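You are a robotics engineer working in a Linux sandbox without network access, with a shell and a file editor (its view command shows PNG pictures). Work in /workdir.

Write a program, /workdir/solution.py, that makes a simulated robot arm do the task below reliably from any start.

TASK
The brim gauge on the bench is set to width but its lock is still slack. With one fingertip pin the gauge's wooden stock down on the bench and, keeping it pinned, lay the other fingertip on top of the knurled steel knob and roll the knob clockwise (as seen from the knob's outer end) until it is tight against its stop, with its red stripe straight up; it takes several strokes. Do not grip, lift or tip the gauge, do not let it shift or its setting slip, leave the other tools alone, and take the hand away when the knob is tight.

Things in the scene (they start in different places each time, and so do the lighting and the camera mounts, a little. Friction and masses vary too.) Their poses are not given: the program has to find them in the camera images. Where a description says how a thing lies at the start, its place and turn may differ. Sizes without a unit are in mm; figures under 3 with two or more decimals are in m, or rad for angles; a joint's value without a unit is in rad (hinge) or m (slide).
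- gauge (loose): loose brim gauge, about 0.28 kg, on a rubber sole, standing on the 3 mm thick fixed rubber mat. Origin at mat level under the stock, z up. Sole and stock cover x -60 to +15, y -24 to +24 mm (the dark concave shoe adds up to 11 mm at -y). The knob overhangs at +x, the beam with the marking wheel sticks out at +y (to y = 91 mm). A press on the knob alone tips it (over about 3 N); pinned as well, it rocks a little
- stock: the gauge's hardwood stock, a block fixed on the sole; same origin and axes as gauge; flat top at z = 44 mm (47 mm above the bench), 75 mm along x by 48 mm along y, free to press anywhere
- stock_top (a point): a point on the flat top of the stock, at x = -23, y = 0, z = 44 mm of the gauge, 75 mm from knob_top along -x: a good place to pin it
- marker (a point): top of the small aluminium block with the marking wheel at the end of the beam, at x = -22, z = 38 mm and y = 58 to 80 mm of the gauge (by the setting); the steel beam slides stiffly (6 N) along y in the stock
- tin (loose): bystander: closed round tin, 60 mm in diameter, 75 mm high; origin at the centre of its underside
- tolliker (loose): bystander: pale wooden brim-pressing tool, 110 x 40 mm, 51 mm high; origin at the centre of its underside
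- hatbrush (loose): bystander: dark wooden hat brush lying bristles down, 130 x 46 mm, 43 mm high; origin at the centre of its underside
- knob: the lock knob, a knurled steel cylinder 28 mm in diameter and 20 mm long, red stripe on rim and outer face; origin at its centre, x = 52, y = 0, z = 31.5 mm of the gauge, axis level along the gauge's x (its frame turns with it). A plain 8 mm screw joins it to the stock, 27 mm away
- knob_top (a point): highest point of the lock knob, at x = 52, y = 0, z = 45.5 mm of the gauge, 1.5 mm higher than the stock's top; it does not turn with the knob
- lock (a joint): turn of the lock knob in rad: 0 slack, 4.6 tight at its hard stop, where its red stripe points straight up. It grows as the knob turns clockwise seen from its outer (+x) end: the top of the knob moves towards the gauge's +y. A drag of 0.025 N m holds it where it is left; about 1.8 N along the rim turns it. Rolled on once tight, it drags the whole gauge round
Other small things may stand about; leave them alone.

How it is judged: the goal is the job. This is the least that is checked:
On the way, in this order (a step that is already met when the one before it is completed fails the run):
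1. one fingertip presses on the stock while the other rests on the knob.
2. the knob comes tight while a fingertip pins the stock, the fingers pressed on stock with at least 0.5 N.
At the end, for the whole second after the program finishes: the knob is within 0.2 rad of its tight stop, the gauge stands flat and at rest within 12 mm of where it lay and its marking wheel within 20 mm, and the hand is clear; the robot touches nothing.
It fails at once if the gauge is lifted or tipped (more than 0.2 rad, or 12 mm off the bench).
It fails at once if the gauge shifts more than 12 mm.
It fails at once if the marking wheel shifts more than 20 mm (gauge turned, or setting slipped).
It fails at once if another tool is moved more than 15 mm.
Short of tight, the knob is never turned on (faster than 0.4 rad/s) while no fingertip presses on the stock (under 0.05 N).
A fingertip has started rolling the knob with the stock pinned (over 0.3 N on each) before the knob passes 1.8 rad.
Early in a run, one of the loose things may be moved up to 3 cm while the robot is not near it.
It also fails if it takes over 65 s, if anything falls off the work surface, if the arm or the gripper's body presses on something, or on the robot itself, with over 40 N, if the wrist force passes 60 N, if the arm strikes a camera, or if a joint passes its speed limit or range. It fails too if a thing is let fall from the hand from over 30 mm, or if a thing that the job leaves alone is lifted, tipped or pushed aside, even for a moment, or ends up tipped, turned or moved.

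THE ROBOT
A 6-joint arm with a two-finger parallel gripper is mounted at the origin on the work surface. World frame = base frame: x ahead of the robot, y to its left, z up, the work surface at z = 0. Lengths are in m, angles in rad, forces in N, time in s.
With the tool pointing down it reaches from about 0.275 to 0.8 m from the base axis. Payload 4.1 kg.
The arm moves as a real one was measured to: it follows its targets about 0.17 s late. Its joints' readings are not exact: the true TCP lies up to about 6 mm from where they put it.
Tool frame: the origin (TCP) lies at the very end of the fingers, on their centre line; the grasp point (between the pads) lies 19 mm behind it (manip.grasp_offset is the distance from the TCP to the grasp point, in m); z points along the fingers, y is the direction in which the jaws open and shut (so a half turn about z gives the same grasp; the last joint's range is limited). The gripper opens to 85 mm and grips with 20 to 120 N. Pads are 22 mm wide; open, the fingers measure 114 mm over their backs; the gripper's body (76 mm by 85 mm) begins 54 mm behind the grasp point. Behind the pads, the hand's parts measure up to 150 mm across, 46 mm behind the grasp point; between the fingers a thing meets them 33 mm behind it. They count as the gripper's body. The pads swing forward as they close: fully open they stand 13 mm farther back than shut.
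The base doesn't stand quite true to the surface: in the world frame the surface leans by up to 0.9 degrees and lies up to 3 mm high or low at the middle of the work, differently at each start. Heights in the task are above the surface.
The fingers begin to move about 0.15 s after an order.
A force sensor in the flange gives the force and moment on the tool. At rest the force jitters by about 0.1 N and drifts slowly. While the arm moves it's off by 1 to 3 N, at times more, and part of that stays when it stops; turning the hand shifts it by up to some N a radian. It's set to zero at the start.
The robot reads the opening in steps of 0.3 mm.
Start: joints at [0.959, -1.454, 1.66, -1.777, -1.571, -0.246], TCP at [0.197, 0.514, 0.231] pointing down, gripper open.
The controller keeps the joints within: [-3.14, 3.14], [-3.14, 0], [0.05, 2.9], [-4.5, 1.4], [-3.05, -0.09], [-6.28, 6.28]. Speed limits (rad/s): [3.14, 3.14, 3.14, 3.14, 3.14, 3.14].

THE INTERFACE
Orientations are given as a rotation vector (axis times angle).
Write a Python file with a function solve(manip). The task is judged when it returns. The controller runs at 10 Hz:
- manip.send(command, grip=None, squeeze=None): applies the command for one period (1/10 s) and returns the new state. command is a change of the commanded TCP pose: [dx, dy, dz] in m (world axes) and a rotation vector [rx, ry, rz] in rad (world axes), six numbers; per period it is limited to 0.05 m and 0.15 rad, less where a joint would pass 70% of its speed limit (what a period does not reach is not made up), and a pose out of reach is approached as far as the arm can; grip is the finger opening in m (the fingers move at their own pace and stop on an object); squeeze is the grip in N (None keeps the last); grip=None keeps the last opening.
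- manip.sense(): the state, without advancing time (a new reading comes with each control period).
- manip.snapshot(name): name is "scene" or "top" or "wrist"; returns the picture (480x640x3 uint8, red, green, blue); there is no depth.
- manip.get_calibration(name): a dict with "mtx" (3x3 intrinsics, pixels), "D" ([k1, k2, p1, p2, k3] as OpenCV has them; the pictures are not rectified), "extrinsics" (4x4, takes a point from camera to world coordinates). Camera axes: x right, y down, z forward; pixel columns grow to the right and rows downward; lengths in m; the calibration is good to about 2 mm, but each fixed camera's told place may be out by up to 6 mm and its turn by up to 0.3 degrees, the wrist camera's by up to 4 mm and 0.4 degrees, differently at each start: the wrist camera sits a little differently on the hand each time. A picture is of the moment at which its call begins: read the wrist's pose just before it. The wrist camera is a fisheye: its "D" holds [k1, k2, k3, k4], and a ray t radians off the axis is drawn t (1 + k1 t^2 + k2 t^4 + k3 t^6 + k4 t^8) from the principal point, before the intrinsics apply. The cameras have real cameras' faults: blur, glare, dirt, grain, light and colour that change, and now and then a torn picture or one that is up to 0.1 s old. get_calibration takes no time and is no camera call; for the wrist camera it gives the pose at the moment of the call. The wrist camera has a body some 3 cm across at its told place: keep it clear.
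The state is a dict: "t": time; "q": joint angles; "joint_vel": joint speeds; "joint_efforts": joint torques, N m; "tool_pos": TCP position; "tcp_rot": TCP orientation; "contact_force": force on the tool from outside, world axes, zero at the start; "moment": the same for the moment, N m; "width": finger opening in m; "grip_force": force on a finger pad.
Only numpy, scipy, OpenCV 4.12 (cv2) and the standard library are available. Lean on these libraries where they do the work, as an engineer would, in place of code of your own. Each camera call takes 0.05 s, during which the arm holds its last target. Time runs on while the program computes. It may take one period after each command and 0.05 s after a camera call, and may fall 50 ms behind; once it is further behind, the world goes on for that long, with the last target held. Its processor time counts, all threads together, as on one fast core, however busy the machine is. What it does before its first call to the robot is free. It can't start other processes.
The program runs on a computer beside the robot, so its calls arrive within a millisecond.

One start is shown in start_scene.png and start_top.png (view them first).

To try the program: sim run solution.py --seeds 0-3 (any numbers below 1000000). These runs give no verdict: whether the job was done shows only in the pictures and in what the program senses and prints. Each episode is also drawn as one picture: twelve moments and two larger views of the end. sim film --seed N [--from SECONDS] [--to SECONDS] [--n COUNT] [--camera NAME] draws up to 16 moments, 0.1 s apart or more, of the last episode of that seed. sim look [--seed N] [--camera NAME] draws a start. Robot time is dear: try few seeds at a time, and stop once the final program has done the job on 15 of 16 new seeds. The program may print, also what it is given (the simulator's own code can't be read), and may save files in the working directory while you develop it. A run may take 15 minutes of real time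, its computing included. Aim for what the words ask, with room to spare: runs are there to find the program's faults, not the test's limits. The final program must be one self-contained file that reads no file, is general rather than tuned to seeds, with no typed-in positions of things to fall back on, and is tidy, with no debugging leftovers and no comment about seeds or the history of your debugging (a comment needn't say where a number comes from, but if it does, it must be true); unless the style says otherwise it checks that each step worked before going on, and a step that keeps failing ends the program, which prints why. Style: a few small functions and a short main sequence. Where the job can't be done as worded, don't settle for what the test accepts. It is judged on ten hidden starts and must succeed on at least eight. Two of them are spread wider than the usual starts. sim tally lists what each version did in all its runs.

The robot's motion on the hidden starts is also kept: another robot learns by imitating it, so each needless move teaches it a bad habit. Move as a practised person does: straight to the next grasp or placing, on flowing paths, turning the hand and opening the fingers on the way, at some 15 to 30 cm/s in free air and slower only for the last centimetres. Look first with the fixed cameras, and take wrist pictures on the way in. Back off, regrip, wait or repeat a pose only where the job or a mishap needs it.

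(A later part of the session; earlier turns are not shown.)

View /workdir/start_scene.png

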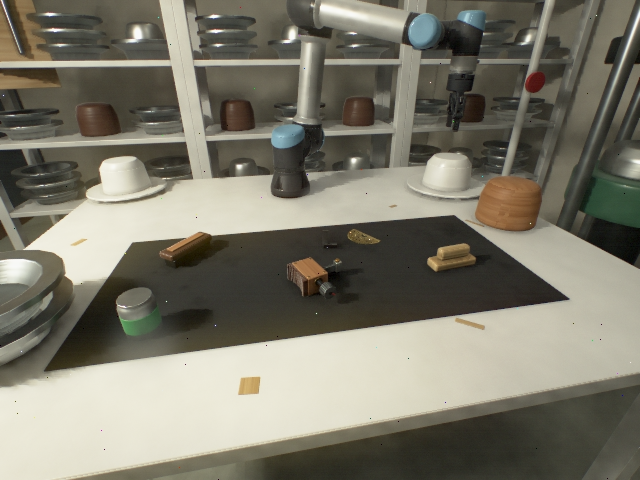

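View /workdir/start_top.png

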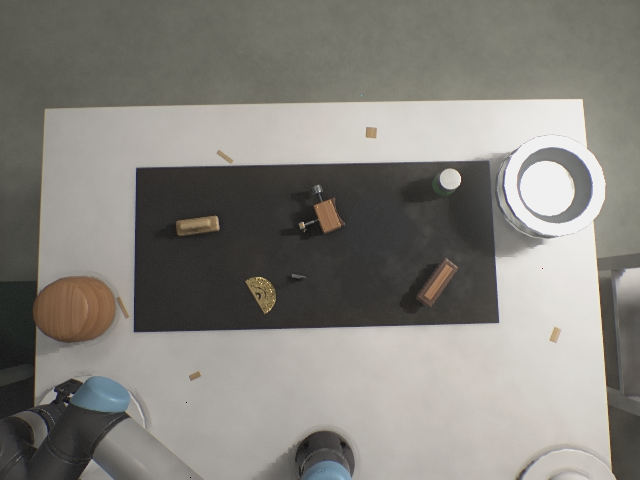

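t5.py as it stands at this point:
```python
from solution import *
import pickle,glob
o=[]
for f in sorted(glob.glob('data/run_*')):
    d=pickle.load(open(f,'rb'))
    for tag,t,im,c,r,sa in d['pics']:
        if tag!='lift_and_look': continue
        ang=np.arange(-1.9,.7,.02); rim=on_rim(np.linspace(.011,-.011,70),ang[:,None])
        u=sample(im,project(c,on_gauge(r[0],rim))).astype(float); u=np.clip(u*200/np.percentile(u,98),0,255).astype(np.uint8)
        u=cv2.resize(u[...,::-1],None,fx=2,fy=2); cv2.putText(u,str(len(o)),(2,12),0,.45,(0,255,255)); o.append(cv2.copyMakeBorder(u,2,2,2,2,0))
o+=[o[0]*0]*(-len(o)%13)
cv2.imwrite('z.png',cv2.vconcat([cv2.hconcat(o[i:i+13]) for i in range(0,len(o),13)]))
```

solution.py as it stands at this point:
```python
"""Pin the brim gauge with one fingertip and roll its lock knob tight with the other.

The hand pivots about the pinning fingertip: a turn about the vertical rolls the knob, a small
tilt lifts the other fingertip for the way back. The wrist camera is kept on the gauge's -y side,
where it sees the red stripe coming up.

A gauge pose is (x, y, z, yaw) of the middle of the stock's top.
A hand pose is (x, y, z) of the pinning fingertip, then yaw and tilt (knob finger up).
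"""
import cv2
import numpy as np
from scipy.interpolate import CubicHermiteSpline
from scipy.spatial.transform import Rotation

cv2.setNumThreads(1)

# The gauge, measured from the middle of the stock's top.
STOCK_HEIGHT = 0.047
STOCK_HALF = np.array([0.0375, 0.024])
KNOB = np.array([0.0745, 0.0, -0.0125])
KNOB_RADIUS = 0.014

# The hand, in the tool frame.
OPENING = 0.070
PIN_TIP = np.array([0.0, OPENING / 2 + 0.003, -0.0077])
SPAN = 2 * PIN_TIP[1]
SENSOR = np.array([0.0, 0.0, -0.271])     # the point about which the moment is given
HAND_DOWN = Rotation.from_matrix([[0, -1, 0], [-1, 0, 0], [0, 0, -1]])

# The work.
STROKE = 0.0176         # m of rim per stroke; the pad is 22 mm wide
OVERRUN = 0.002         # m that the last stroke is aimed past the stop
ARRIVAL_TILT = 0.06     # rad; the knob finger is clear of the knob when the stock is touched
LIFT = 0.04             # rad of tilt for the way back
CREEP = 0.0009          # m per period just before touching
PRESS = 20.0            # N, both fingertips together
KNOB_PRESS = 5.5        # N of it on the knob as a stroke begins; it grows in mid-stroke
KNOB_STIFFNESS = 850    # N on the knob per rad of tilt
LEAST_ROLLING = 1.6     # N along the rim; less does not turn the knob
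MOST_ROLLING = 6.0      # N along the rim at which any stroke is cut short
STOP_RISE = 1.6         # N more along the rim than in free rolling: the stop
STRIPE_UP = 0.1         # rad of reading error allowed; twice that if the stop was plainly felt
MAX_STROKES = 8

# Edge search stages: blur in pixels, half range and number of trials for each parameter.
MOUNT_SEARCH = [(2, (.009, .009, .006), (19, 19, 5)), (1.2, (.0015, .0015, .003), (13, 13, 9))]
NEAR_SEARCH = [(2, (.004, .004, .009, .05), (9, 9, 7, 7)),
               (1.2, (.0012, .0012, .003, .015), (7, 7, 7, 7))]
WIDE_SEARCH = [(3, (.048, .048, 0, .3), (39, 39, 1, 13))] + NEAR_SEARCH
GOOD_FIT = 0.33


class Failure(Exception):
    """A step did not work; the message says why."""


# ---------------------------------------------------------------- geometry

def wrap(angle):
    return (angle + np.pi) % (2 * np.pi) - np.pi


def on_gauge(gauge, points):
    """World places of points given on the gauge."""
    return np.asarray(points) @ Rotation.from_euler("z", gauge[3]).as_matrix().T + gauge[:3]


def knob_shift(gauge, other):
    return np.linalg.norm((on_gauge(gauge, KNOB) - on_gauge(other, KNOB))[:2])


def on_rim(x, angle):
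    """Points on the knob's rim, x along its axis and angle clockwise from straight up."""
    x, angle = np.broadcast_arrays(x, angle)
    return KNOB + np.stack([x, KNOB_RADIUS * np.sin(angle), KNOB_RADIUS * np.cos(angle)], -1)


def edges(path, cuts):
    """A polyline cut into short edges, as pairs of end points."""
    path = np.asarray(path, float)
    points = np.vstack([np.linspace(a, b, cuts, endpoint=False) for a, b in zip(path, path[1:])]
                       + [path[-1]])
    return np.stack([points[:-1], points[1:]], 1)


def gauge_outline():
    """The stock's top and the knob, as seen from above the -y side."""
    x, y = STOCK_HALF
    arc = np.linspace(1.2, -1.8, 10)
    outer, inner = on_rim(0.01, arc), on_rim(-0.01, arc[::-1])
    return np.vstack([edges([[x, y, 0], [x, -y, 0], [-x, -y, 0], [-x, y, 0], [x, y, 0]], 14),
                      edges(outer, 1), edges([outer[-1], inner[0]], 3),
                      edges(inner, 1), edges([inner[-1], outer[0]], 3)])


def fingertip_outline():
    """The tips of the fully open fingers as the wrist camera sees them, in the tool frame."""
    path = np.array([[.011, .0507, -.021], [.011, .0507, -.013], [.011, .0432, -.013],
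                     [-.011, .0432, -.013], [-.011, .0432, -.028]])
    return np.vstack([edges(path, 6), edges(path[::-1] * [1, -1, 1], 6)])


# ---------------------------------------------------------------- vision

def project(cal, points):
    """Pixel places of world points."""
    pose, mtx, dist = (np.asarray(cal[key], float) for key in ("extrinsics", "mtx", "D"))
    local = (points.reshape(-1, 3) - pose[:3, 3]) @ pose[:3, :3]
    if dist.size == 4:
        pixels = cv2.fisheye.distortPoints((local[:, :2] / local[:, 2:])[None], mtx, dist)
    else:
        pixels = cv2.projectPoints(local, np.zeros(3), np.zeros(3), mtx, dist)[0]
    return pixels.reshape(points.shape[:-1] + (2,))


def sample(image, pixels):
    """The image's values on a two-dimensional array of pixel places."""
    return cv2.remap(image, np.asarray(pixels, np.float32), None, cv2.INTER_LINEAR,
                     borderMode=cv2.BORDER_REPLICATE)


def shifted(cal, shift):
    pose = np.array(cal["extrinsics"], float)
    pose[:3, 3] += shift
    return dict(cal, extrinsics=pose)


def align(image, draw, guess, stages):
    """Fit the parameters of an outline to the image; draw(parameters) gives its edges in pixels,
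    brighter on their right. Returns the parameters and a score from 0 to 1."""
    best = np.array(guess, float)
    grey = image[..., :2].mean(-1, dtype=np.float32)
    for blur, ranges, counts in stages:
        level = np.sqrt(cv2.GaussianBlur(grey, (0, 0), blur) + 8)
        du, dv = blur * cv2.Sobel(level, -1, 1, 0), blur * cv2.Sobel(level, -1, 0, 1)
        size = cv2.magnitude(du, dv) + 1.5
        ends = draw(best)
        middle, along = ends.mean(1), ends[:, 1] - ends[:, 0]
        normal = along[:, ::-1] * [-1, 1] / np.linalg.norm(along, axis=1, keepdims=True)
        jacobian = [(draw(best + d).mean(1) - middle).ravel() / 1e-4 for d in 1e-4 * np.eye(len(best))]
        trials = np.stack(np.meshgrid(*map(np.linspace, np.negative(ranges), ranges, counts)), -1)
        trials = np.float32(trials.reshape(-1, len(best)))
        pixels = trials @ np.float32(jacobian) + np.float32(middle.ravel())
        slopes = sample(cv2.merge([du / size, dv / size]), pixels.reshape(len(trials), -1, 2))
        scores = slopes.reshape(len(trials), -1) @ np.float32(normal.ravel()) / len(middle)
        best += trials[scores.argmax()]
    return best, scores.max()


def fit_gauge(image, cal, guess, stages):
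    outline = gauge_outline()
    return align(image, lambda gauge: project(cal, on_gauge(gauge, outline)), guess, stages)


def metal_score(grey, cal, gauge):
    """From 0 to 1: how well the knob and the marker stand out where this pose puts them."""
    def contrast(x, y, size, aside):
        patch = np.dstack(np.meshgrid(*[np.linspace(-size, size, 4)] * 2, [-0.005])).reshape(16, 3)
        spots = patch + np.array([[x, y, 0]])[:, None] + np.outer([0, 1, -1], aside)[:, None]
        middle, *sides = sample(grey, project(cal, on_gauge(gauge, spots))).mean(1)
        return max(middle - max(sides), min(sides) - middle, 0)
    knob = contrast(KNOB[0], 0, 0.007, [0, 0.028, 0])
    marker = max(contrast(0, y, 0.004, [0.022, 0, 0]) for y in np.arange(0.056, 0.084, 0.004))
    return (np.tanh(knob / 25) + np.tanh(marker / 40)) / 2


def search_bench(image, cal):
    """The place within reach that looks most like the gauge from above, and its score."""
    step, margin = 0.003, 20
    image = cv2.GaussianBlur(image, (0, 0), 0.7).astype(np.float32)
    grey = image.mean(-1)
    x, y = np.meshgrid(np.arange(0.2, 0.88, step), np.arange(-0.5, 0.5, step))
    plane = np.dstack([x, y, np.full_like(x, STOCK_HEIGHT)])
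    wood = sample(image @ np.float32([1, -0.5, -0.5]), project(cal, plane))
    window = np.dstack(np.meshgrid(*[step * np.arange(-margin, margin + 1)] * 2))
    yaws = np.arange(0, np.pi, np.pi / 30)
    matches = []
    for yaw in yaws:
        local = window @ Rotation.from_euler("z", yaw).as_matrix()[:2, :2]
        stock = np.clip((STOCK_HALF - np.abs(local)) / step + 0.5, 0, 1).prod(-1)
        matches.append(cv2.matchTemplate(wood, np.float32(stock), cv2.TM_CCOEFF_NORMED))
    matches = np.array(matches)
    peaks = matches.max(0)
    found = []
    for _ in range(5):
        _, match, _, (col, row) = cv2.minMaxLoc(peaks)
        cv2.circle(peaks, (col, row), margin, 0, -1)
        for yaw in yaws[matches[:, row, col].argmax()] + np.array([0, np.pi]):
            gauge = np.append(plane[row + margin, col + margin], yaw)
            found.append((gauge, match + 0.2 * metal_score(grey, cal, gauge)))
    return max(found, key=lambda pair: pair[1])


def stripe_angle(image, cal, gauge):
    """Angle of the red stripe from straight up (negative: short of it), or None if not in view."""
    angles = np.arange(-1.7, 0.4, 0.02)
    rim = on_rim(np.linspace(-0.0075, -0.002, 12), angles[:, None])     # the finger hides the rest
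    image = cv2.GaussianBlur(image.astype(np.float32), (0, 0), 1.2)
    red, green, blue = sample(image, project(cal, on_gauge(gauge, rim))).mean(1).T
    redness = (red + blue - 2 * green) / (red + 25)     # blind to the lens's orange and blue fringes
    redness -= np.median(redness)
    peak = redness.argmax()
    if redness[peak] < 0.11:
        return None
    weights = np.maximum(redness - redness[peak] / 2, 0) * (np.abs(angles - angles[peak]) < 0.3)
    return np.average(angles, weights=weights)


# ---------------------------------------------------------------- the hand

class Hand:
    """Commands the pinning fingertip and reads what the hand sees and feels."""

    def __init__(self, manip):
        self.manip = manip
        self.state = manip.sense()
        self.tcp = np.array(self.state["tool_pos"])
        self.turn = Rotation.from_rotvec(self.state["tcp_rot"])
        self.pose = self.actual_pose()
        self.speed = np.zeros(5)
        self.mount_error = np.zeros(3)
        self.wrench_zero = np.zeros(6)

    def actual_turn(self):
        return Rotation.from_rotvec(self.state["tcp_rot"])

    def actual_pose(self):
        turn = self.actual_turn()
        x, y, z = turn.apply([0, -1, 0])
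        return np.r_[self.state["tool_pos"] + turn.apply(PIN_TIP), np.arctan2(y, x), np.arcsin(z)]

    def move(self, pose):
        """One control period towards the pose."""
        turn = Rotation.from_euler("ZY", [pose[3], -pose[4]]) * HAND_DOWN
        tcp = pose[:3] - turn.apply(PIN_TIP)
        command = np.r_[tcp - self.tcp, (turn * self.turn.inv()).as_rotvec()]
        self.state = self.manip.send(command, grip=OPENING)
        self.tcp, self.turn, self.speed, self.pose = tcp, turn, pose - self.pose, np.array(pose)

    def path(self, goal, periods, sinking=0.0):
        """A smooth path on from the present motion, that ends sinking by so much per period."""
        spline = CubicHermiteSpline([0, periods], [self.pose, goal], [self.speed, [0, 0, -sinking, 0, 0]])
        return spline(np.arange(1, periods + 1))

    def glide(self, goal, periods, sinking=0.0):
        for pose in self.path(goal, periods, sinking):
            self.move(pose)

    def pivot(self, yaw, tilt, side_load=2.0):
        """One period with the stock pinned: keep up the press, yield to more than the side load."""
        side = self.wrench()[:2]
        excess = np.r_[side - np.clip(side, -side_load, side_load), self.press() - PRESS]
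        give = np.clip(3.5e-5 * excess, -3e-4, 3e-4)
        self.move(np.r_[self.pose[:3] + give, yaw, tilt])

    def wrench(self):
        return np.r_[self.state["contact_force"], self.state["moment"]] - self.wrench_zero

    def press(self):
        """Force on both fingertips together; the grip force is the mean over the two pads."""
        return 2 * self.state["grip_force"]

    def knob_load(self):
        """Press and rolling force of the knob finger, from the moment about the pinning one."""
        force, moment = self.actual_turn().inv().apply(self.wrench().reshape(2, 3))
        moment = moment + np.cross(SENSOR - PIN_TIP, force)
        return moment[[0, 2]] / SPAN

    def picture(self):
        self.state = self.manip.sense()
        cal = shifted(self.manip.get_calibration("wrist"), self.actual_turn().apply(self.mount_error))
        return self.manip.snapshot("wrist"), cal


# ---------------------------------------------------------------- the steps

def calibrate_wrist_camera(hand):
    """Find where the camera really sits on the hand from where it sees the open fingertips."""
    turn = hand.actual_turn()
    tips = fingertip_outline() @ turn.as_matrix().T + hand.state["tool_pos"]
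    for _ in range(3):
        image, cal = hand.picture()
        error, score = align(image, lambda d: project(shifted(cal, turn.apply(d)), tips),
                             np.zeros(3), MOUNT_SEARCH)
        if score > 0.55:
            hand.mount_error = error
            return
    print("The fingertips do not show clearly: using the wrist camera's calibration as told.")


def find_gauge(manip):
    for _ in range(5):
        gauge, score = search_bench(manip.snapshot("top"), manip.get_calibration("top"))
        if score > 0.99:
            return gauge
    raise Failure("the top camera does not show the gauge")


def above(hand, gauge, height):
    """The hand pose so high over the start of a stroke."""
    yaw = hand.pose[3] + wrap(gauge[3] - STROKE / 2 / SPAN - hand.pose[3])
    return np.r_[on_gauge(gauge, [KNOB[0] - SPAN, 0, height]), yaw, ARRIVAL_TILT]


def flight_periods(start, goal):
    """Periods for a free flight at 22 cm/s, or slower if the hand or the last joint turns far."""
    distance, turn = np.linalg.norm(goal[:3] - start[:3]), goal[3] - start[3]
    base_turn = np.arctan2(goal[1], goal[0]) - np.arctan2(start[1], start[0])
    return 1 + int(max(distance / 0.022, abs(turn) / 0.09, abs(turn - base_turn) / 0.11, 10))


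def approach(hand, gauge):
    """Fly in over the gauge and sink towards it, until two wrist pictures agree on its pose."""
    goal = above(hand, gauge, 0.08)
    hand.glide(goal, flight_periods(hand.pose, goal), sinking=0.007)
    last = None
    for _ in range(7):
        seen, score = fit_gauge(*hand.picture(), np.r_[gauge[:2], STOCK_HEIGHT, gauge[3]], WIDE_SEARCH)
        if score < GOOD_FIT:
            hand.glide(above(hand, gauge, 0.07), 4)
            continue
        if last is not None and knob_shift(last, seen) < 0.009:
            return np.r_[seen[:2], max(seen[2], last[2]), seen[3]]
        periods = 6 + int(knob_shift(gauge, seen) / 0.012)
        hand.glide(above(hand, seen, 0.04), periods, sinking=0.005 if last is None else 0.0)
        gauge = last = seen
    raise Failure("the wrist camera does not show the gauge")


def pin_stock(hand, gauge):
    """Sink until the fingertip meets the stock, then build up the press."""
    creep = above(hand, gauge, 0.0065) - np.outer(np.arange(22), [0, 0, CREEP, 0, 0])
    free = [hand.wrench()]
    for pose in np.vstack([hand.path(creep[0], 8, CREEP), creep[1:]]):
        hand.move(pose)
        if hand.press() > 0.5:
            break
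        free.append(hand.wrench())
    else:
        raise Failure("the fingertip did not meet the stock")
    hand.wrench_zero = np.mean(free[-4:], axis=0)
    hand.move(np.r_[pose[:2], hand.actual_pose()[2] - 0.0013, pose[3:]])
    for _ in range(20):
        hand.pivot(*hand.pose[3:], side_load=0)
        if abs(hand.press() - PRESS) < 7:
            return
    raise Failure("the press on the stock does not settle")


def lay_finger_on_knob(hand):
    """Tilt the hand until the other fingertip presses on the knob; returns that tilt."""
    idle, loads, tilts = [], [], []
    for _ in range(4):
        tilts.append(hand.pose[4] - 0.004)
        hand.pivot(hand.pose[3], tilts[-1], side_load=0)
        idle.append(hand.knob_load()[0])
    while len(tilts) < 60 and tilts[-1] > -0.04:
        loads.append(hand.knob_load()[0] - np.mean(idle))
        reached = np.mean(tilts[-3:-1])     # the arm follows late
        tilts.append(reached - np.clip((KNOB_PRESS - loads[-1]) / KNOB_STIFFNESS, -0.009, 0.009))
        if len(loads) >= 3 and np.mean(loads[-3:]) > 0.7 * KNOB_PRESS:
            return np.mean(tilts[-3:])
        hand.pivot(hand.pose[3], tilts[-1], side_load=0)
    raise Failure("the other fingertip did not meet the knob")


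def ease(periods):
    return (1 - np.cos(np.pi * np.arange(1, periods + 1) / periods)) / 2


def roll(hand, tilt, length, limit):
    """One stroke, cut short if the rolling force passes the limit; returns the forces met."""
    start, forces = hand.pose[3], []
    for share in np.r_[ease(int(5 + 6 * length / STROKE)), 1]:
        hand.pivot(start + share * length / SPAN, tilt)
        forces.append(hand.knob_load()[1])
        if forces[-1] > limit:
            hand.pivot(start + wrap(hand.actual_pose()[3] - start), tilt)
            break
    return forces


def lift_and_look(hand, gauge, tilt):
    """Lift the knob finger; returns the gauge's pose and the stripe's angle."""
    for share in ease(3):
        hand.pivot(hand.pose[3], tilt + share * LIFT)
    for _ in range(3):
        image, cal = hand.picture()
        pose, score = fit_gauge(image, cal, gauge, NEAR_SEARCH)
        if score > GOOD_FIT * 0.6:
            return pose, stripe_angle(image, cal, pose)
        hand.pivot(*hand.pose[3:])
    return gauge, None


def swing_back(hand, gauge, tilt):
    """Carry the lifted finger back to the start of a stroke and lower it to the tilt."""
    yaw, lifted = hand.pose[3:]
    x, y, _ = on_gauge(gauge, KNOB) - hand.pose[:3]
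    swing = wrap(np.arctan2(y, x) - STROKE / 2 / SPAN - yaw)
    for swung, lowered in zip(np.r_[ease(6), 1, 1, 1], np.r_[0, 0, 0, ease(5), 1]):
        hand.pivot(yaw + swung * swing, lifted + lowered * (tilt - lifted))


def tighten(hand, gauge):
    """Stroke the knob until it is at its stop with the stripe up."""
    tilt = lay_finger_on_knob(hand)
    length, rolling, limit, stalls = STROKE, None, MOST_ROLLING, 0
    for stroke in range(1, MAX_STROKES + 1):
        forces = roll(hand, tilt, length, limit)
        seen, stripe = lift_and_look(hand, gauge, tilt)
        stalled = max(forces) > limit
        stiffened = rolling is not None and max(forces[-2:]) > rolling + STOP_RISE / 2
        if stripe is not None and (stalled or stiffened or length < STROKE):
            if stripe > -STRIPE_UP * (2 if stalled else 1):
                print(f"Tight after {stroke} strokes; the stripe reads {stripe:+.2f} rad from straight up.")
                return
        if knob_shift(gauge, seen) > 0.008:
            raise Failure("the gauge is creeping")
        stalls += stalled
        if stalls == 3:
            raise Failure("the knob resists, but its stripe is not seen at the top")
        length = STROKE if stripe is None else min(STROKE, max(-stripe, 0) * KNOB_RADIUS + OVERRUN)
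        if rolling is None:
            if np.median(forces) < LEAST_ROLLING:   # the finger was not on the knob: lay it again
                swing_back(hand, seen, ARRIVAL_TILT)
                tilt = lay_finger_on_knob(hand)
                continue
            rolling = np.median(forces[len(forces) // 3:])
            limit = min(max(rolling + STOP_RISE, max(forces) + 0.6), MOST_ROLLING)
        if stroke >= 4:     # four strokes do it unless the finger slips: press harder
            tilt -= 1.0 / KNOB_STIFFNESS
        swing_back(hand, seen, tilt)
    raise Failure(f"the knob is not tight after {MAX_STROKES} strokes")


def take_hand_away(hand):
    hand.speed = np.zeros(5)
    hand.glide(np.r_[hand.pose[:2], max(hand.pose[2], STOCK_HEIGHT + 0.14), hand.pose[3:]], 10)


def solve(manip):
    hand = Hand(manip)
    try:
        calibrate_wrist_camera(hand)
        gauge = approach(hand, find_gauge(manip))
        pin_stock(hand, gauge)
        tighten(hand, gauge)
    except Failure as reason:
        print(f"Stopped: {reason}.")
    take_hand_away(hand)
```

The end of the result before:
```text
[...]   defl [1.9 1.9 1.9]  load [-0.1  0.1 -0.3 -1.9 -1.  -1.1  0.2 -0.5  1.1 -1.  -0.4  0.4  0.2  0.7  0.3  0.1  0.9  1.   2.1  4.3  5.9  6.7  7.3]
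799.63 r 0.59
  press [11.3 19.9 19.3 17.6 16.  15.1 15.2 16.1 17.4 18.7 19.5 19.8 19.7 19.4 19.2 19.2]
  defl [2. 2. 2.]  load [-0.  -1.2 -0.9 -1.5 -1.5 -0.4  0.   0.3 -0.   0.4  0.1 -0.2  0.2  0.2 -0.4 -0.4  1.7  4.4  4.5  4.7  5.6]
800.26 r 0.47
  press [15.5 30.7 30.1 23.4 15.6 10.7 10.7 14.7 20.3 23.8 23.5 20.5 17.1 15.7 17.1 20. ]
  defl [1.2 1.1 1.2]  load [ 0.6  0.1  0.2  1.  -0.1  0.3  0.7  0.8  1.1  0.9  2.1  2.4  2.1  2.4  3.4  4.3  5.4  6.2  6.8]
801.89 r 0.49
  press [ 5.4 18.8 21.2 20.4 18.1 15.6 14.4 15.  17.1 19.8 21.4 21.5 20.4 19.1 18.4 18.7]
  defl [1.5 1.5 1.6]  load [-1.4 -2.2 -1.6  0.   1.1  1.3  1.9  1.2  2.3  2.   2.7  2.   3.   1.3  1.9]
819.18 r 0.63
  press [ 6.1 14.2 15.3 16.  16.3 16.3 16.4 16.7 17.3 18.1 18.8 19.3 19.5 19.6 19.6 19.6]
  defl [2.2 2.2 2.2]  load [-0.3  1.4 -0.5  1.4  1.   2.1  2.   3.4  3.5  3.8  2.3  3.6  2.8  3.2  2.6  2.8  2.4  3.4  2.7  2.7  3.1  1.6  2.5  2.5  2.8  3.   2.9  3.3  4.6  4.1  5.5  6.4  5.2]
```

```bash
cd /workdir; python3 - <<'E'
s=open('solution.py').read()
def rep(a,b):
    global s
    assert s.count(a)==1,a
    s=s.replace(a,b)
def between(a,b,new):
    global s
    i=s.index(a); j=s.index(b,i); s=s[:i]+new+s[j:]
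rep("3.5e-5 * excess","2.2e-5 * excess")
rep("hand.actual_pose()[2] - 0.0013","hand.actual_pose()[2] - 0.001")
rep("abs(hand.press() - PRESS) < 7","abs(hand.press() - PRESS) < PRESS / 2")
between("    idle, loads, tilts = [], [], []",'    raise Failure("the other fingertip','''    tilts, readings = list(hand.pose[4] - 0.003 * np.arange(1, 7)), []
    for step in range(60):
        hand.pivot(hand.pose[3], tilts[step], side_load=0)
        readings.append(hand.knob_load()[0])
        if step < 5:
            continue
        loads = np.array(readings[-3:]) - np.median(readings[-12:-3])   # the sensor's zero wanders
        reached = np.mean(tilts[-3:-1])                                 # the arm follows late
        tilts.append(reached - np.clip((KNOB_PRESS - loads[-1]) / KNOB_STIFFNESS, -0.008, 0.008))
        if step > 7 and loads.mean() > 0.7 * KNOB_PRESS:
            return np.mean(tilts[-3:])
        if tilts[-1] < -0.04:
            break
''')
between("        if stripe is not None and (stalled","        if knob_shift(gauge, seen) > 0.008",'''        signs = sum([stalled, stiffened, length < STROKE])      # of having reached the stop
        if signs and stripe is not None and stripe > -STRIPE_UP * min(signs, 2):
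            print(f"Tight after {stroke} strokes; the stripe reads {stripe:+.2f} rad from straight up.")
            return
''')
rep("twice that if the stop was plainly felt","twice that on two signs of the stop")
open('solution.py','w').write(s)
E
cat solution.py wrap.txt > dev.py; sim run dev.py --seeds 5002; sim run dev.py --seeds 5004; python3 - <<'E'
from solution import *
import pickle,glob
np.set_printoptions(precision=1,suppress=True,linewidth=250)
for f in sorted(glob.glob('data/run_*'))[-2:]:
    d=pickle.load(open(f,'rb'));L=d['log']
    i=[k for k,l in enumerate(L) if l[5]>.5][0]; j=[k for k,l in enumerate(L) if l[0]=='roll'][0]
    print('  press',np.array([l[5] for l in L[i:i+16]]));print('  load',np.array([l[4][0] for l in L[i:j+2] if l[0]!='pin_stock']))
E
```

```text
seed 5002: ran (18.84 s, 0.09 s of it while the program computed)
  peaks (forces smoothed over 0.04 s; joint_speed as a share of its limit): {'wrist_N': 22.23, 'joint_speed': 0.25}
  printed:
    Tight after 4 strokes; the stripe reads +0.00 rad from straight up.
    log 1799214881.63 T 17.2 mount [ 2.  -1.8 -3. ] top [ 494.    31.    47.  2722.7] wrist-top [ -2.5  -9.7   3.  -53.3]
     approach 2.69 [-0.2  0.4  0.   5. ] sc 0.60 stripe None
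     approach 3.34 [0. 0. 0. 0.] sc 0.59 stripe None
     lift_and 8.99 [ 0.2  1.  -3.  11.7] sc 0.46 stripe None
     lift_and 11.44 [-0.   1.3 -3.   1.7] sc 0.45 stripe None
     lift_and 13.89 [-0.   1.3 -3.   0. ] sc 0.48 stripe -0.73
     lift_and 16.14 [ 0.1  1.2 -3.   1.7] sc 0.48 stripe 0.002
     solve 17.49 [-0.2  0.4  0.   6.7] sc 0.63 stripe -0.053
     touch-seen 0.8 peak 22.3
     lifted FB -0.2
     roll FB 8.8 press 19.5..20.5 [0.5 2.5 2.9 2.9 2.4 2.5 2.5 2.5 2.5 2.4 2.2 1.8]
     roll FB 7.9 press 18.6..22.3 [-2.1  0.7  1.9  2.5  2.4  2.9  2.7  2.4  2.5  2.1  1.8  1.7]
     roll FB 7.9 press 18.9..22.0 [-2.2  0.8  1.9  2.2  2.7  2.5  2.6  2.5  2.5  1.9  1.6  1.7]
     roll FB 8.2 press 19.4..22.0 [-2.   1.   2.1  2.2  2.5  2.4  2.5  2.3  4.5  4.8]
seed 5002 drawn, picture: /workdir/pics/film_38_5002.png
1 run
seed 5004: ran (19.12 s, 0.07 s of it while the program computed)
  peaks (forces smoothed over 0.04 s; joint_speed as a share of its limit): {'wrist_N': 30.98, 'joint_speed': 0.57}
  printed:
    Tight after 4 strokes; the stripe reads -0.04 rad from straight up.
    log 1799214897.85 T 17.5 mount [ 3.5 -1.8  2.3] top [ 467.    22.    47.  5131.3] wrist-top [ 4.1 -3.1 -1.  38.3]
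     approach 3.27 [ 0.3  0.5 -1.  -5. ] sc 0.79 stripe None
     approach 3.92 [0. 0. 0. 0.] sc 0.76 stripe None
     lift_and 9.17 [-0.2 -0.4  0.  -1.7] sc 0.59 stripe None
     lift_and 11.62 [-0.4  0.2 -1.   0. ] sc 0.61 stripe None
     lift_and 14.07 [-0.2 -0.4  0.  -5. ] sc 0.59 stripe -0.946
     lift_and 16.42 [-0.3 -0.5  0.  16.7] sc 0.54 stripe -0.044
     solve 17.77 [ 0.8  0.7 -1.   0. ] sc 0.80 stripe -0.011
     touch-seen 0.0 peak 29.6
     lifted FB -0.1
     roll FB 9.7 press 19.4..21.5 [-0.3  2.5  2.9  2.9  2.8  2.7  2.7  2.7  2.7  2.8  2.9  2.3]
     roll FB 9.2 press 19.1..21.2 [-2.   0.4  2.3  2.6  2.6  2.4  2.7  2.6  2.7  2.6  2.3  2.1]
     roll FB 9.2 press 19.0..21.1 [-2.4  0.1  1.5  2.4  2.2  2.3  2.7  2.5  2.4  2.   2.1  1.8]
     roll FB 9.2 press 20.0..21.3 [-2.1  0.4  1.8  2.1  2.4  3.2  2.9  2.8  2.3  2.6  4.1]
seed 5004 drawn, picture: /workdir/pics/film_39_5004.png
1 run
  press [ 5.4 18.  17.8 16.7 16.  15.5 15.5 16.  16.7 17.5 18.1 18.7 18.9 19.  19.1 19. ]
  load [-1.6 -2.3 -1.8 -0.4  0.9  1.   1.4  1.1  2.1  2.   2.6  1.8  3.   1.   1.6  1.9  2.5  2.3  3.3  3.3  5.   8.2  7.9  7.2  6.7]
  press [15.5 29.6 25.8 19.7 15.  12.8 13.1 15.  17.4 19.3 20.1 19.9 19.3 18.7 18.4 18.5]
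  load [ 0.9  0.5 -0.  -0.   0.8  0.1  0.4  0.8  0.8  1.   0.7  2.   2.5  2.2  2.6  3.8  4.7  5.9  6.6  7.2]
```

```bash
cd /workdir; sim run solution.py --seeds 7000-7015 | grep -v "printed:" ; python3 - <<'E'
import cv2,glob
o=[]
for s in range(7000,7016):
    im=cv2.imread(glob.glob(f'/workdir/pics/film_*_{s}.png')[-1])
    a=cv2.resize(im[835:985,235:405],None,fx=2.7,fy=2.7,interpolation=cv2.INTER_CUBIC); cv2.putText(a,str(s),(4,18),0,.6,(0,255,255)); o.append(a)
cv2.imwrite('/workdir/z.png',cv2.vconcat([cv2.hconcat(o[i:i+4]) for i in range(0,16,4)]))
o=[]
for s in range(7000,7016):
    im=cv2.imread(glob.glob(f'/workdir/pics/film_*_{s}.png')[-1])
    a,b=im[85:185,20:290],im[450+85:450+185,920:1190]
    o.append(cv2.resize(cv2.vconcat([a,b]),None,fx=1.75,fy=1.75,interpolation=cv2.INTER_CUBIC))
cv2.imwrite('/workdir/z2.png',cv2.vconcat([cv2.hconcat(o[i:i+4]) for i in range(0,16,4)]))
E
```

View /workdir/z.png

View /workdir/z2.png

```text
seed 7000: ran (19.73 s, 0.08 s of it while the program computed)
  peaks (forces smoothed over 0.04 s; joint_speed as a share of its limit): {'wrist_N': 21.15, 'joint_speed': 0.2}
    Tight after 5 strokes; the stripe reads +0.01 rad from straight up.
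seed 7001: ran (18.39 s, 0.09 s of it while the program computed)
  peaks (forces smoothed over 0.04 s; joint_speed as a share of its limit): {'wrist_N': 21.02, 'joint_speed': 0.19}
    Tight after 4 strokes; the stripe reads -0.01 rad from straight up.
seed 7002: ran (20.15 s, 0.1 s of it while the program computed)
  peaks (forces smoothed over 0.04 s; joint_speed as a share of its limit): {'wrist_N': 22.24, 'joint_speed': 0.33}
    Tight after 5 strokes; the stripe reads -0.08 rad from straight up.
seed 7003: ran (16.72 s, 0.07 s of it while the program computed)
  peaks (forces smoothed over 0.04 s; joint_speed as a share of its limit): {'wrist_N': 22.51, 'joint_speed': 0.35}
    Tight after 3 strokes; the stripe reads -0.09 rad from straight up.
seed 7004: ran (19.16 s, 0.06 s of it while the program computed)
  peaks (forces smoothed over 0.04 s; joint_speed as a share of its limit): {'wrist_N': 22.14, 'joint_speed': 0.23}
    Tight after 4 strokes; the stripe reads +0.07 rad from straight up.
seed 7005: ran (18.67 s, 0.07 s of it while the program computed)
  peaks (forces smoothed over 0.04 s; joint_speed as a share of its limit): {'wrist_N': 25.51, 'joint_speed': 0.25}
    Tight after 4 strokes; the stripe reads +0.00 rad from straight up.
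seed 7006: ran (18.36 s, 0.06 s of it while the program computed)
  peaks (forces smoothed over 0.04 s; joint_speed as a share of its limit): {'wrist_N': 21.29, 'joint_speed': 0.19}
    Tight after 4 strokes; the stripe reads -0.01 rad from straight up.
seed 7007: ran (19.48 s, 0.08 s of it while the program computed)
  peaks (forces smoothed over 0.04 s; joint_speed as a share of its limit): {'wrist_N': 26.92, 'joint_speed': 0.56}
    Tight after 4 strokes; the stripe reads +0.03 rad from straight up.
seed 7008: ran (15.92 s, 0.07 s of it while the program computed)
  peaks (forces smoothed over 0.04 s; joint_speed as a share of its limit): {'wrist_N': 20.8, 'joint_speed': 0.23}
    Tight after 3 strokes; the stripe reads +0.09 rad from straight up.
seed 7009: ran (17.86 s, 0.06 s of it while the program computed)
  peaks (forces smoothed over 0.04 s; joint_speed as a share of its limit): {'wrist_N': 21.55, 'joint_speed': 0.21}
    Tight after 4 strokes; the stripe reads -0.06 rad from straight up.
seed 7010: ran (16.02 s, 0.07 s of it while the program computed)
  peaks (forces smoothed over 0.04 s; joint_speed as a share of its limit): {'wrist_N': 23.0, 'joint_speed': 0.31}
    Tight after 3 strokes; the stripe reads -0.10 rad from straight up.
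seed 7011: ran (15.44 s, 0.09 s of it while the program computed)
  peaks (forces smoothed over 0.04 s; joint_speed as a share of its limit): {'wrist_N': 23.92, 'joint_speed': 0.21}
    Tight after 3 strokes; the stripe reads -0.01 rad from straight up.
seed 7012: ran (17.76 s, 0.06 s of it while the program computed)
  peaks (forces smoothed over 0.04 s; joint_speed as a share of its limit): {'wrist_N': 33.72, 'joint_speed': 0.56}
    Tight after 4 strokes; the stripe reads +0.02 rad from straight up.
seed 7013: ran (19.17 s, 0.07 s of it while the program computed)
  peaks (forces smoothed over 0.04 s; joint_speed as a share of its limit): {'wrist_N': 23.33, 'joint_speed': 0.54}
    Tight after 4 strokes; the stripe reads +0.11 rad from straight up.
seed 7014: ran (18.67 s, 0.07 s of it while the program computed)
  peaks (forces smoothed over 0.04 s; joint_speed as a share of its limit): {'wrist_N': 21.0, 'joint_speed': 0.2}
    Tight after 4 strokes; the stripe reads -0.01 rad from straight up.
seed 7015: ran (17.68 s, 0.08 s of it while the program computed)
  peaks (forces smoothed over 0.04 s; joint_speed as a share of its limit): {'wrist_N': 27.18, 'joint_speed': 0.23}
    Tight after 4 strokes; the stripe reads +0.04 rad from straight up.
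seed 7000 drawn, picture: /workdir/pics/film_55_7000.png
seed 7001 drawn, picture: /workdir/pics/film_55_7001.png
seed 7002 drawn, picture: /workdir/pics/film_55_7002.png
seed 7003 drawn, picture: /workdir/pics/film_55_7003.png
seed 7004 drawn, picture: /workdir/pics/film_55_7004.png
seed 7005 drawn, picture: /workdir/pics/film_55_7005.png
seed 7006 drawn, picture: /workdir/pics/film_55_7006.png
seed 7007 drawn, picture: /workdir/pics/film_55_7007.png
seed 7008 drawn, picture: /workdir/pics/film_55_7008.png
seed 7009 drawn, picture: /workdir/pics/film_55_7009.png
seed 7010 drawn, picture: /workdir/pics/film_55_7010.png
seed 7011 drawn, picture: /workdir/pics/film_55_7011.png
seed 7012 drawn, picture: /workdir/pics/film_55_7012.png
seed 7013 drawn, picture: /workdir/pics/film_55_7013.png
seed 7014 drawn, picture: /workdir/pics/film_55_7014.png
seed 7015 drawn, picture: /workdir/pics/film_55_7015.png
16 run
```

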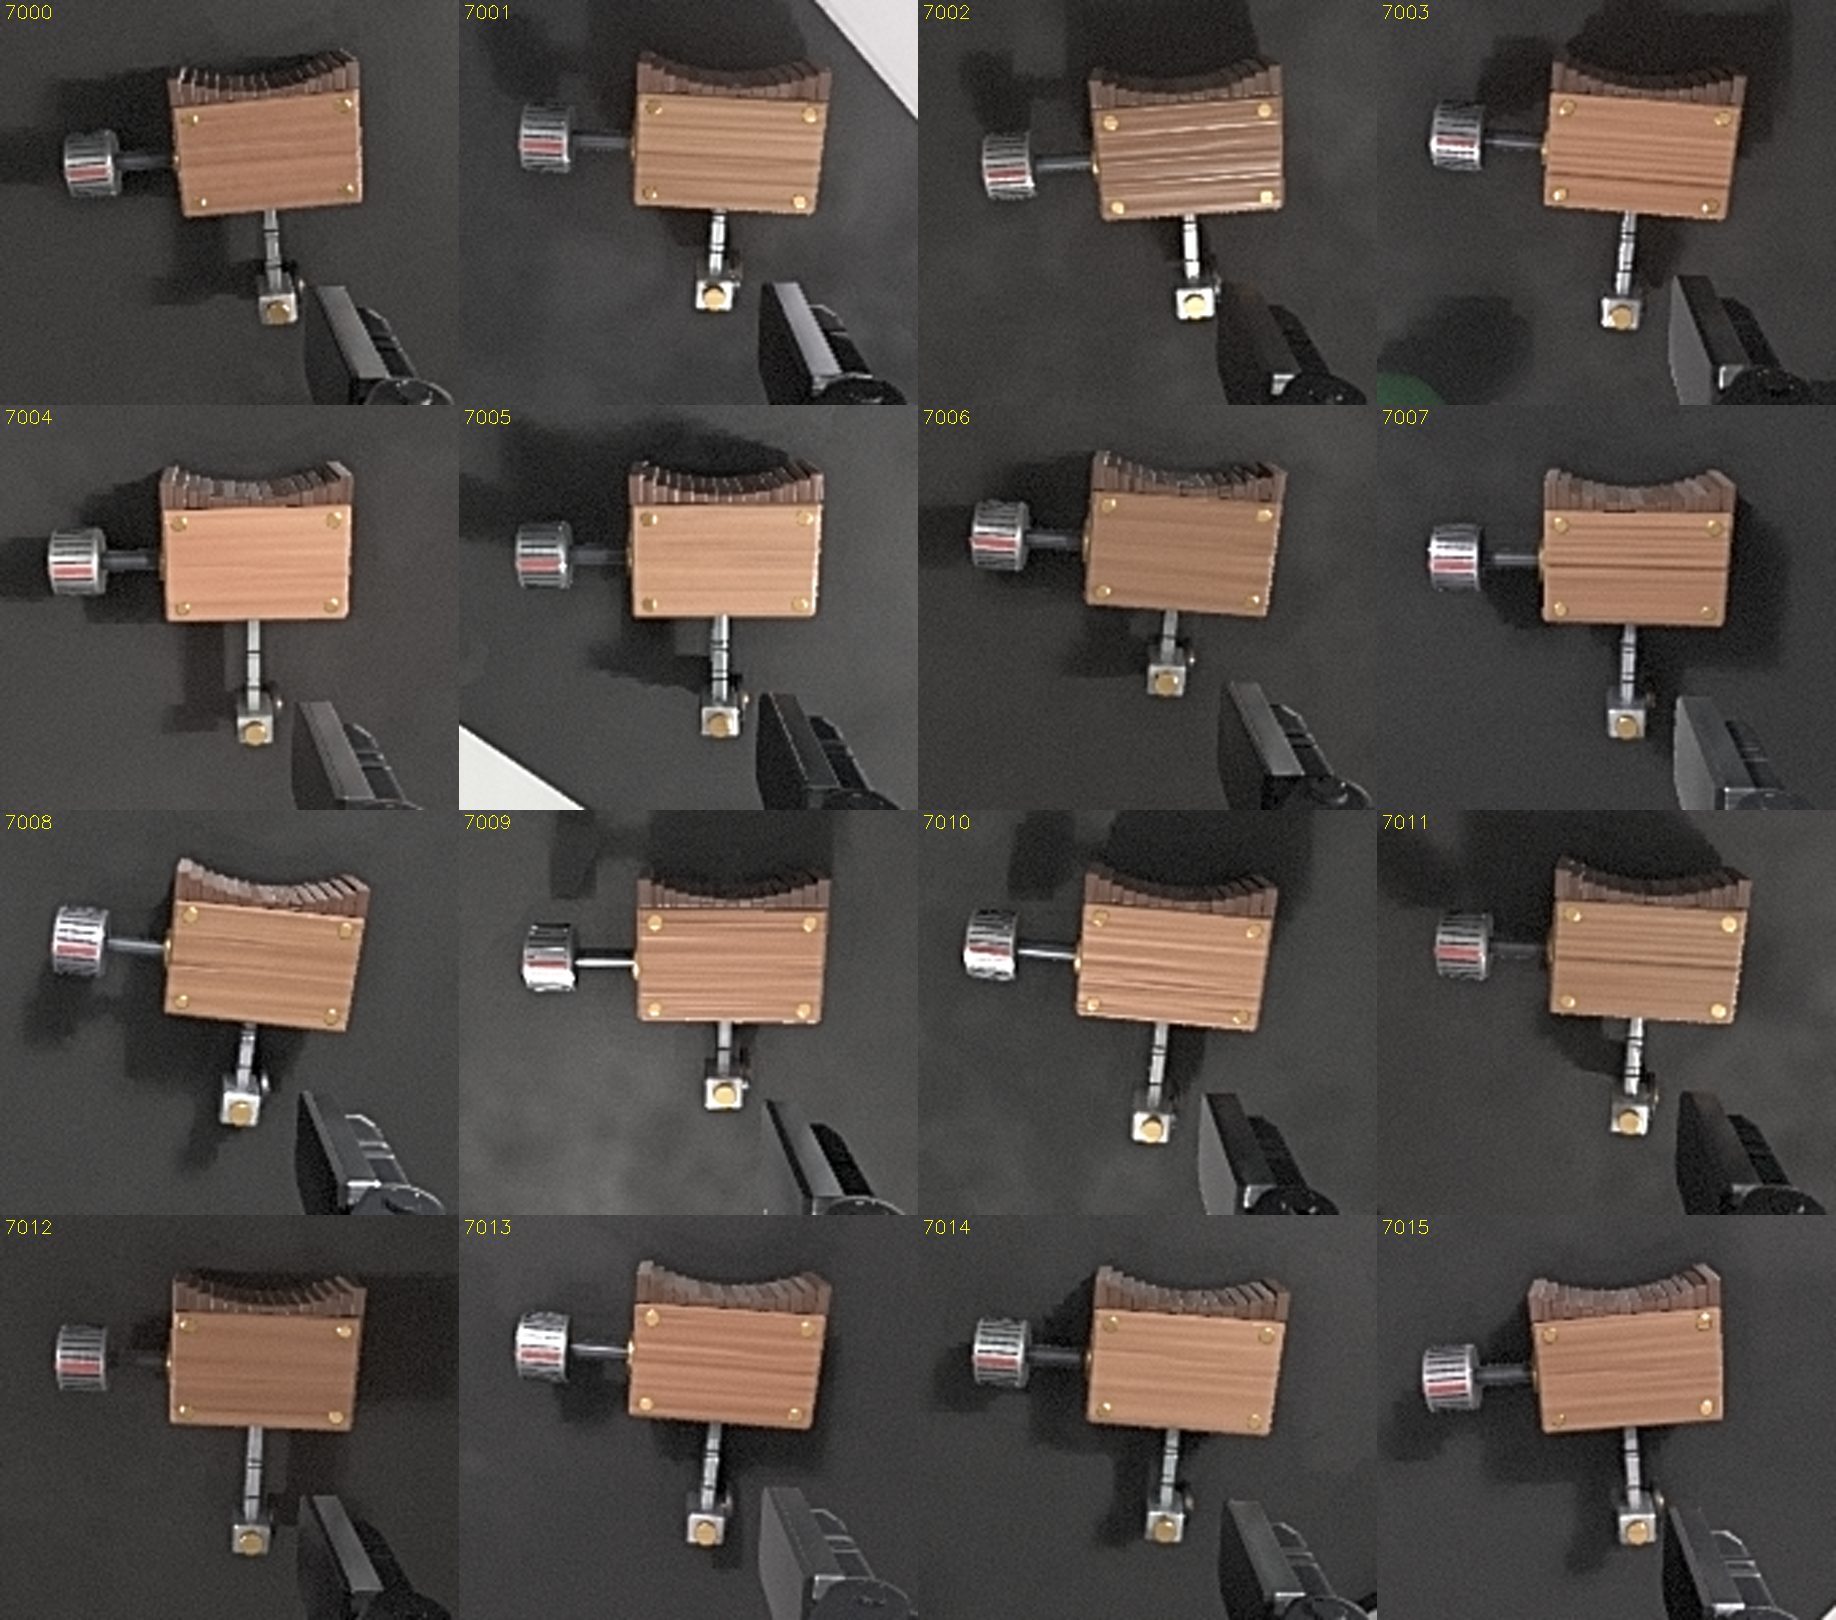

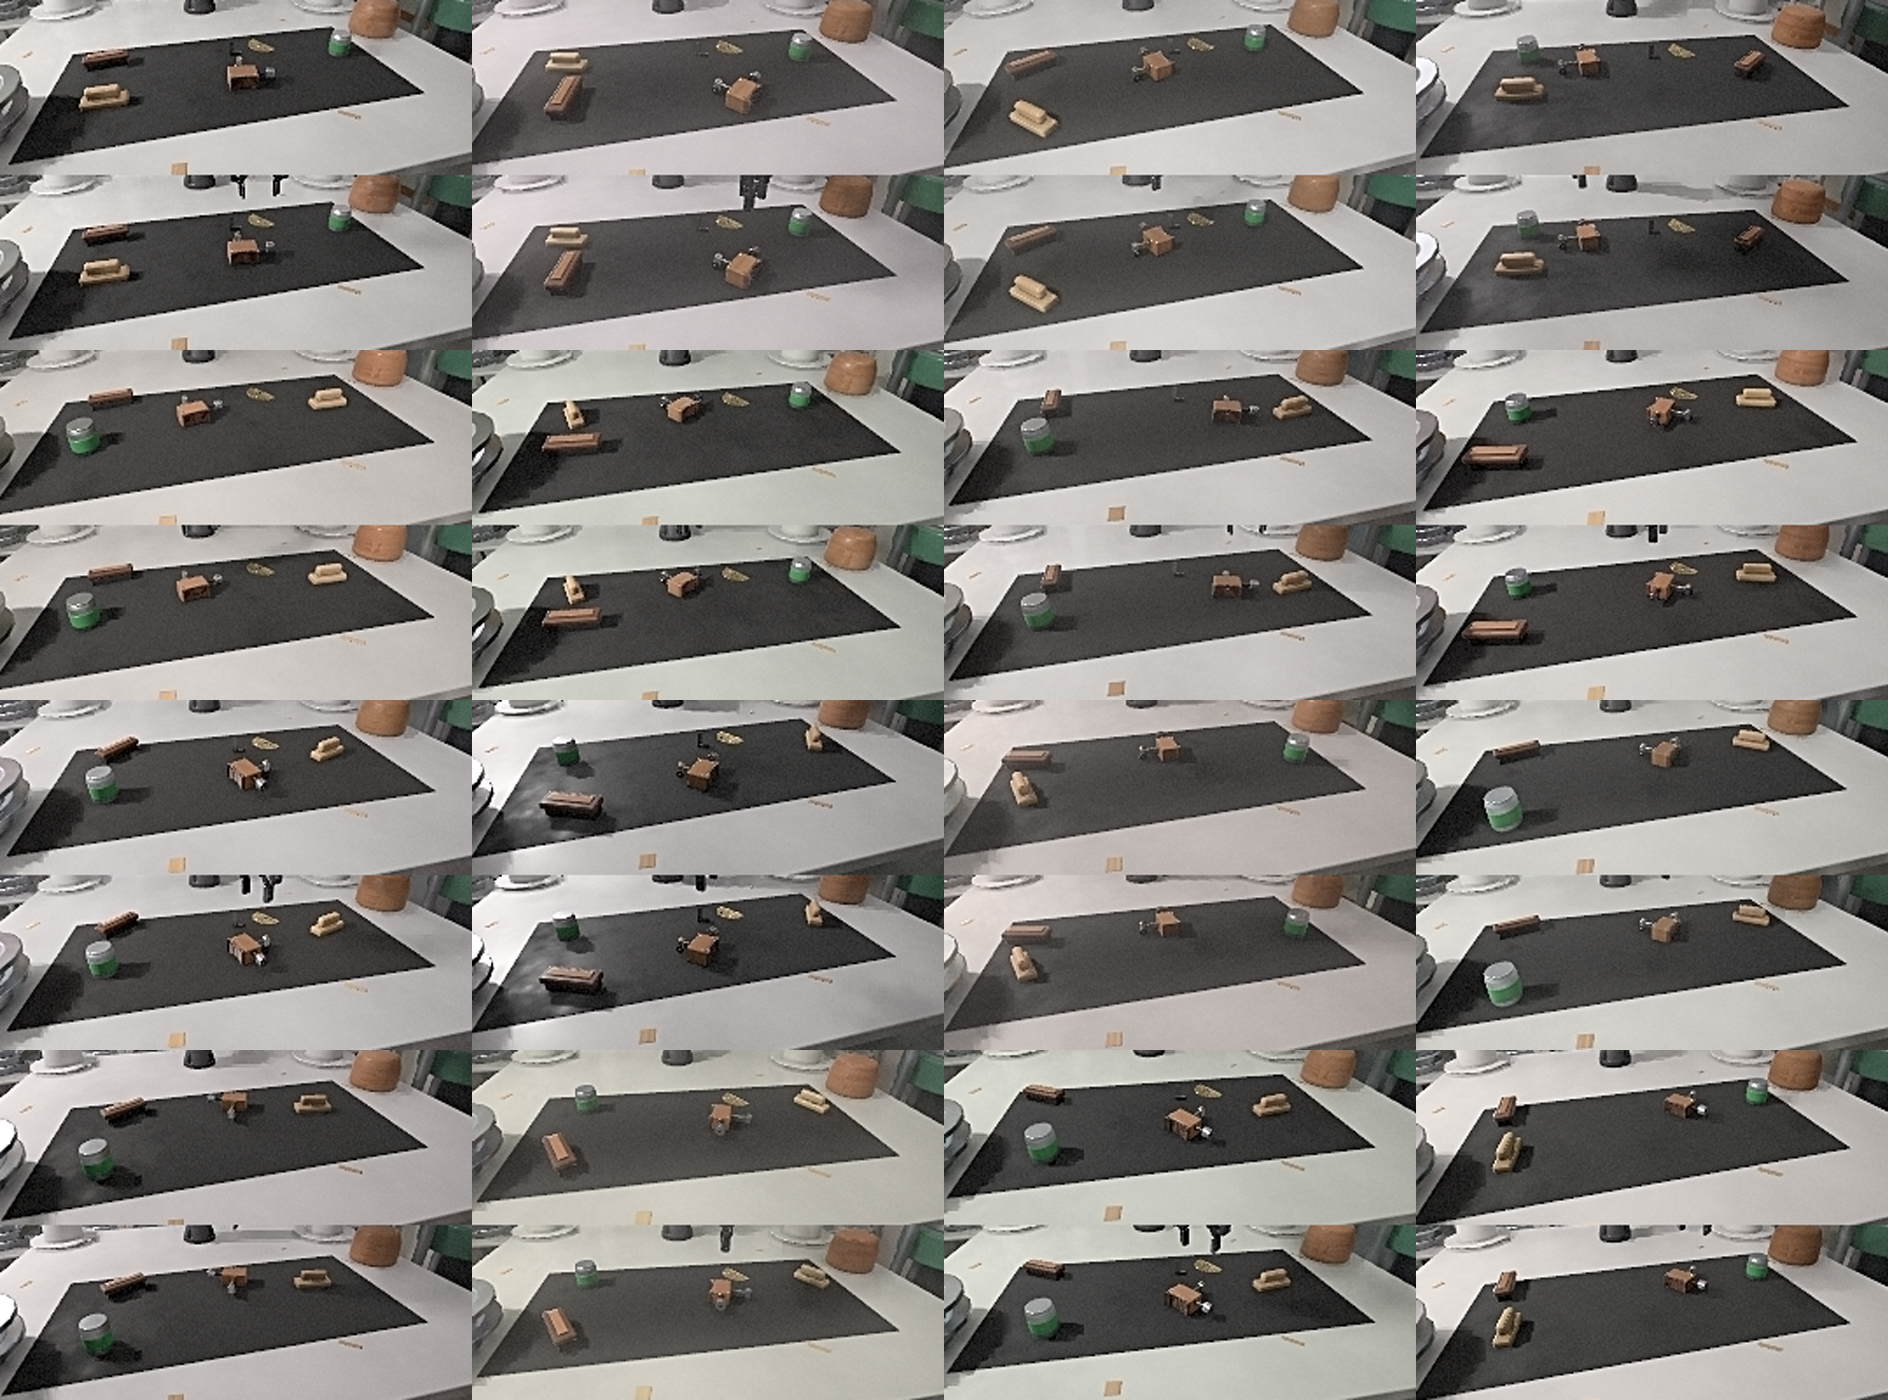

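```bash
cd /workdir; grep -nEi "seed|open\(|pickle|debug|^import|^from" solution.py; wc -l solution.py; sim tally | tail -15
```

```text
10:import cv2
11:import numpy as np
12:from scipy.interpolate import CubicHermiteSpline
13:from scipy.spatial.transform import Rotation
452 solution.py
version 1, cap.py: 2 runs, on seeds 0-1; peak wrist force 0 N, highest fall 0 mm, largest shift of a thing to be left alone 0 mm
version 2, ex1.py: 1 runs, on seeds 0; peak wrist force 22 N, highest fall 0 mm, largest shift of a thing to be left alone 0 mm
version 3, ex2.py: 6 runs, on seeds 1-6; peak wrist force 1 N, highest fall 0 mm, largest shift of a thing to be left alone 0 mm
version 4, ex3.py: 1 runs, on seeds 1; peak wrist force 21 N, highest fall 0 mm, largest shift of a thing to be left alone 9 mm
version 5, dev.py: 1 runs, on seeds 0; peak wrist force 20 N, highest fall 0 mm, largest shift of a thing to be left alone 1 mm
version 6, dev.py: 6 runs, on seeds 2-7; peak wrist force 35 N, highest fall 0 mm, largest shift of a thing to be left alone 1 mm
version 7, dev.py: 4 runs, on seeds 5-7,117; peak wrist force 22 N, highest fall 0 mm, largest shift of a thing to be left alone 0 mm
version 8, dev.py: 4 runs, on seeds 8-11; peak wrist force 26 N, highest fall 0 mm, largest shift of a thing to be left alone 1 mm
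version 9, solution.py: 8 runs, on seeds 5000-5007; peak wrist force 28 N, highest fall 0 mm, largest shift of a thing to be left alone 0 mm
version 10, dev.py: 4 runs, on seeds 5002-5004,5006; peak wrist force 34 N, highest fall 0 mm, largest shift of a thing to be left alone 0 mm
version 11, dev.py: 2 runs, on seeds 5002,5004; peak wrist force 31 N, highest fall 0 mm, largest shift of a thing to be left alone 0 mm
version 12, solution.py as it stands: 16 runs, on seeds 7000-7015; peak wrist force 34 N, highest fall 0 mm, largest shift of a thing to be left alone 2 mm
```

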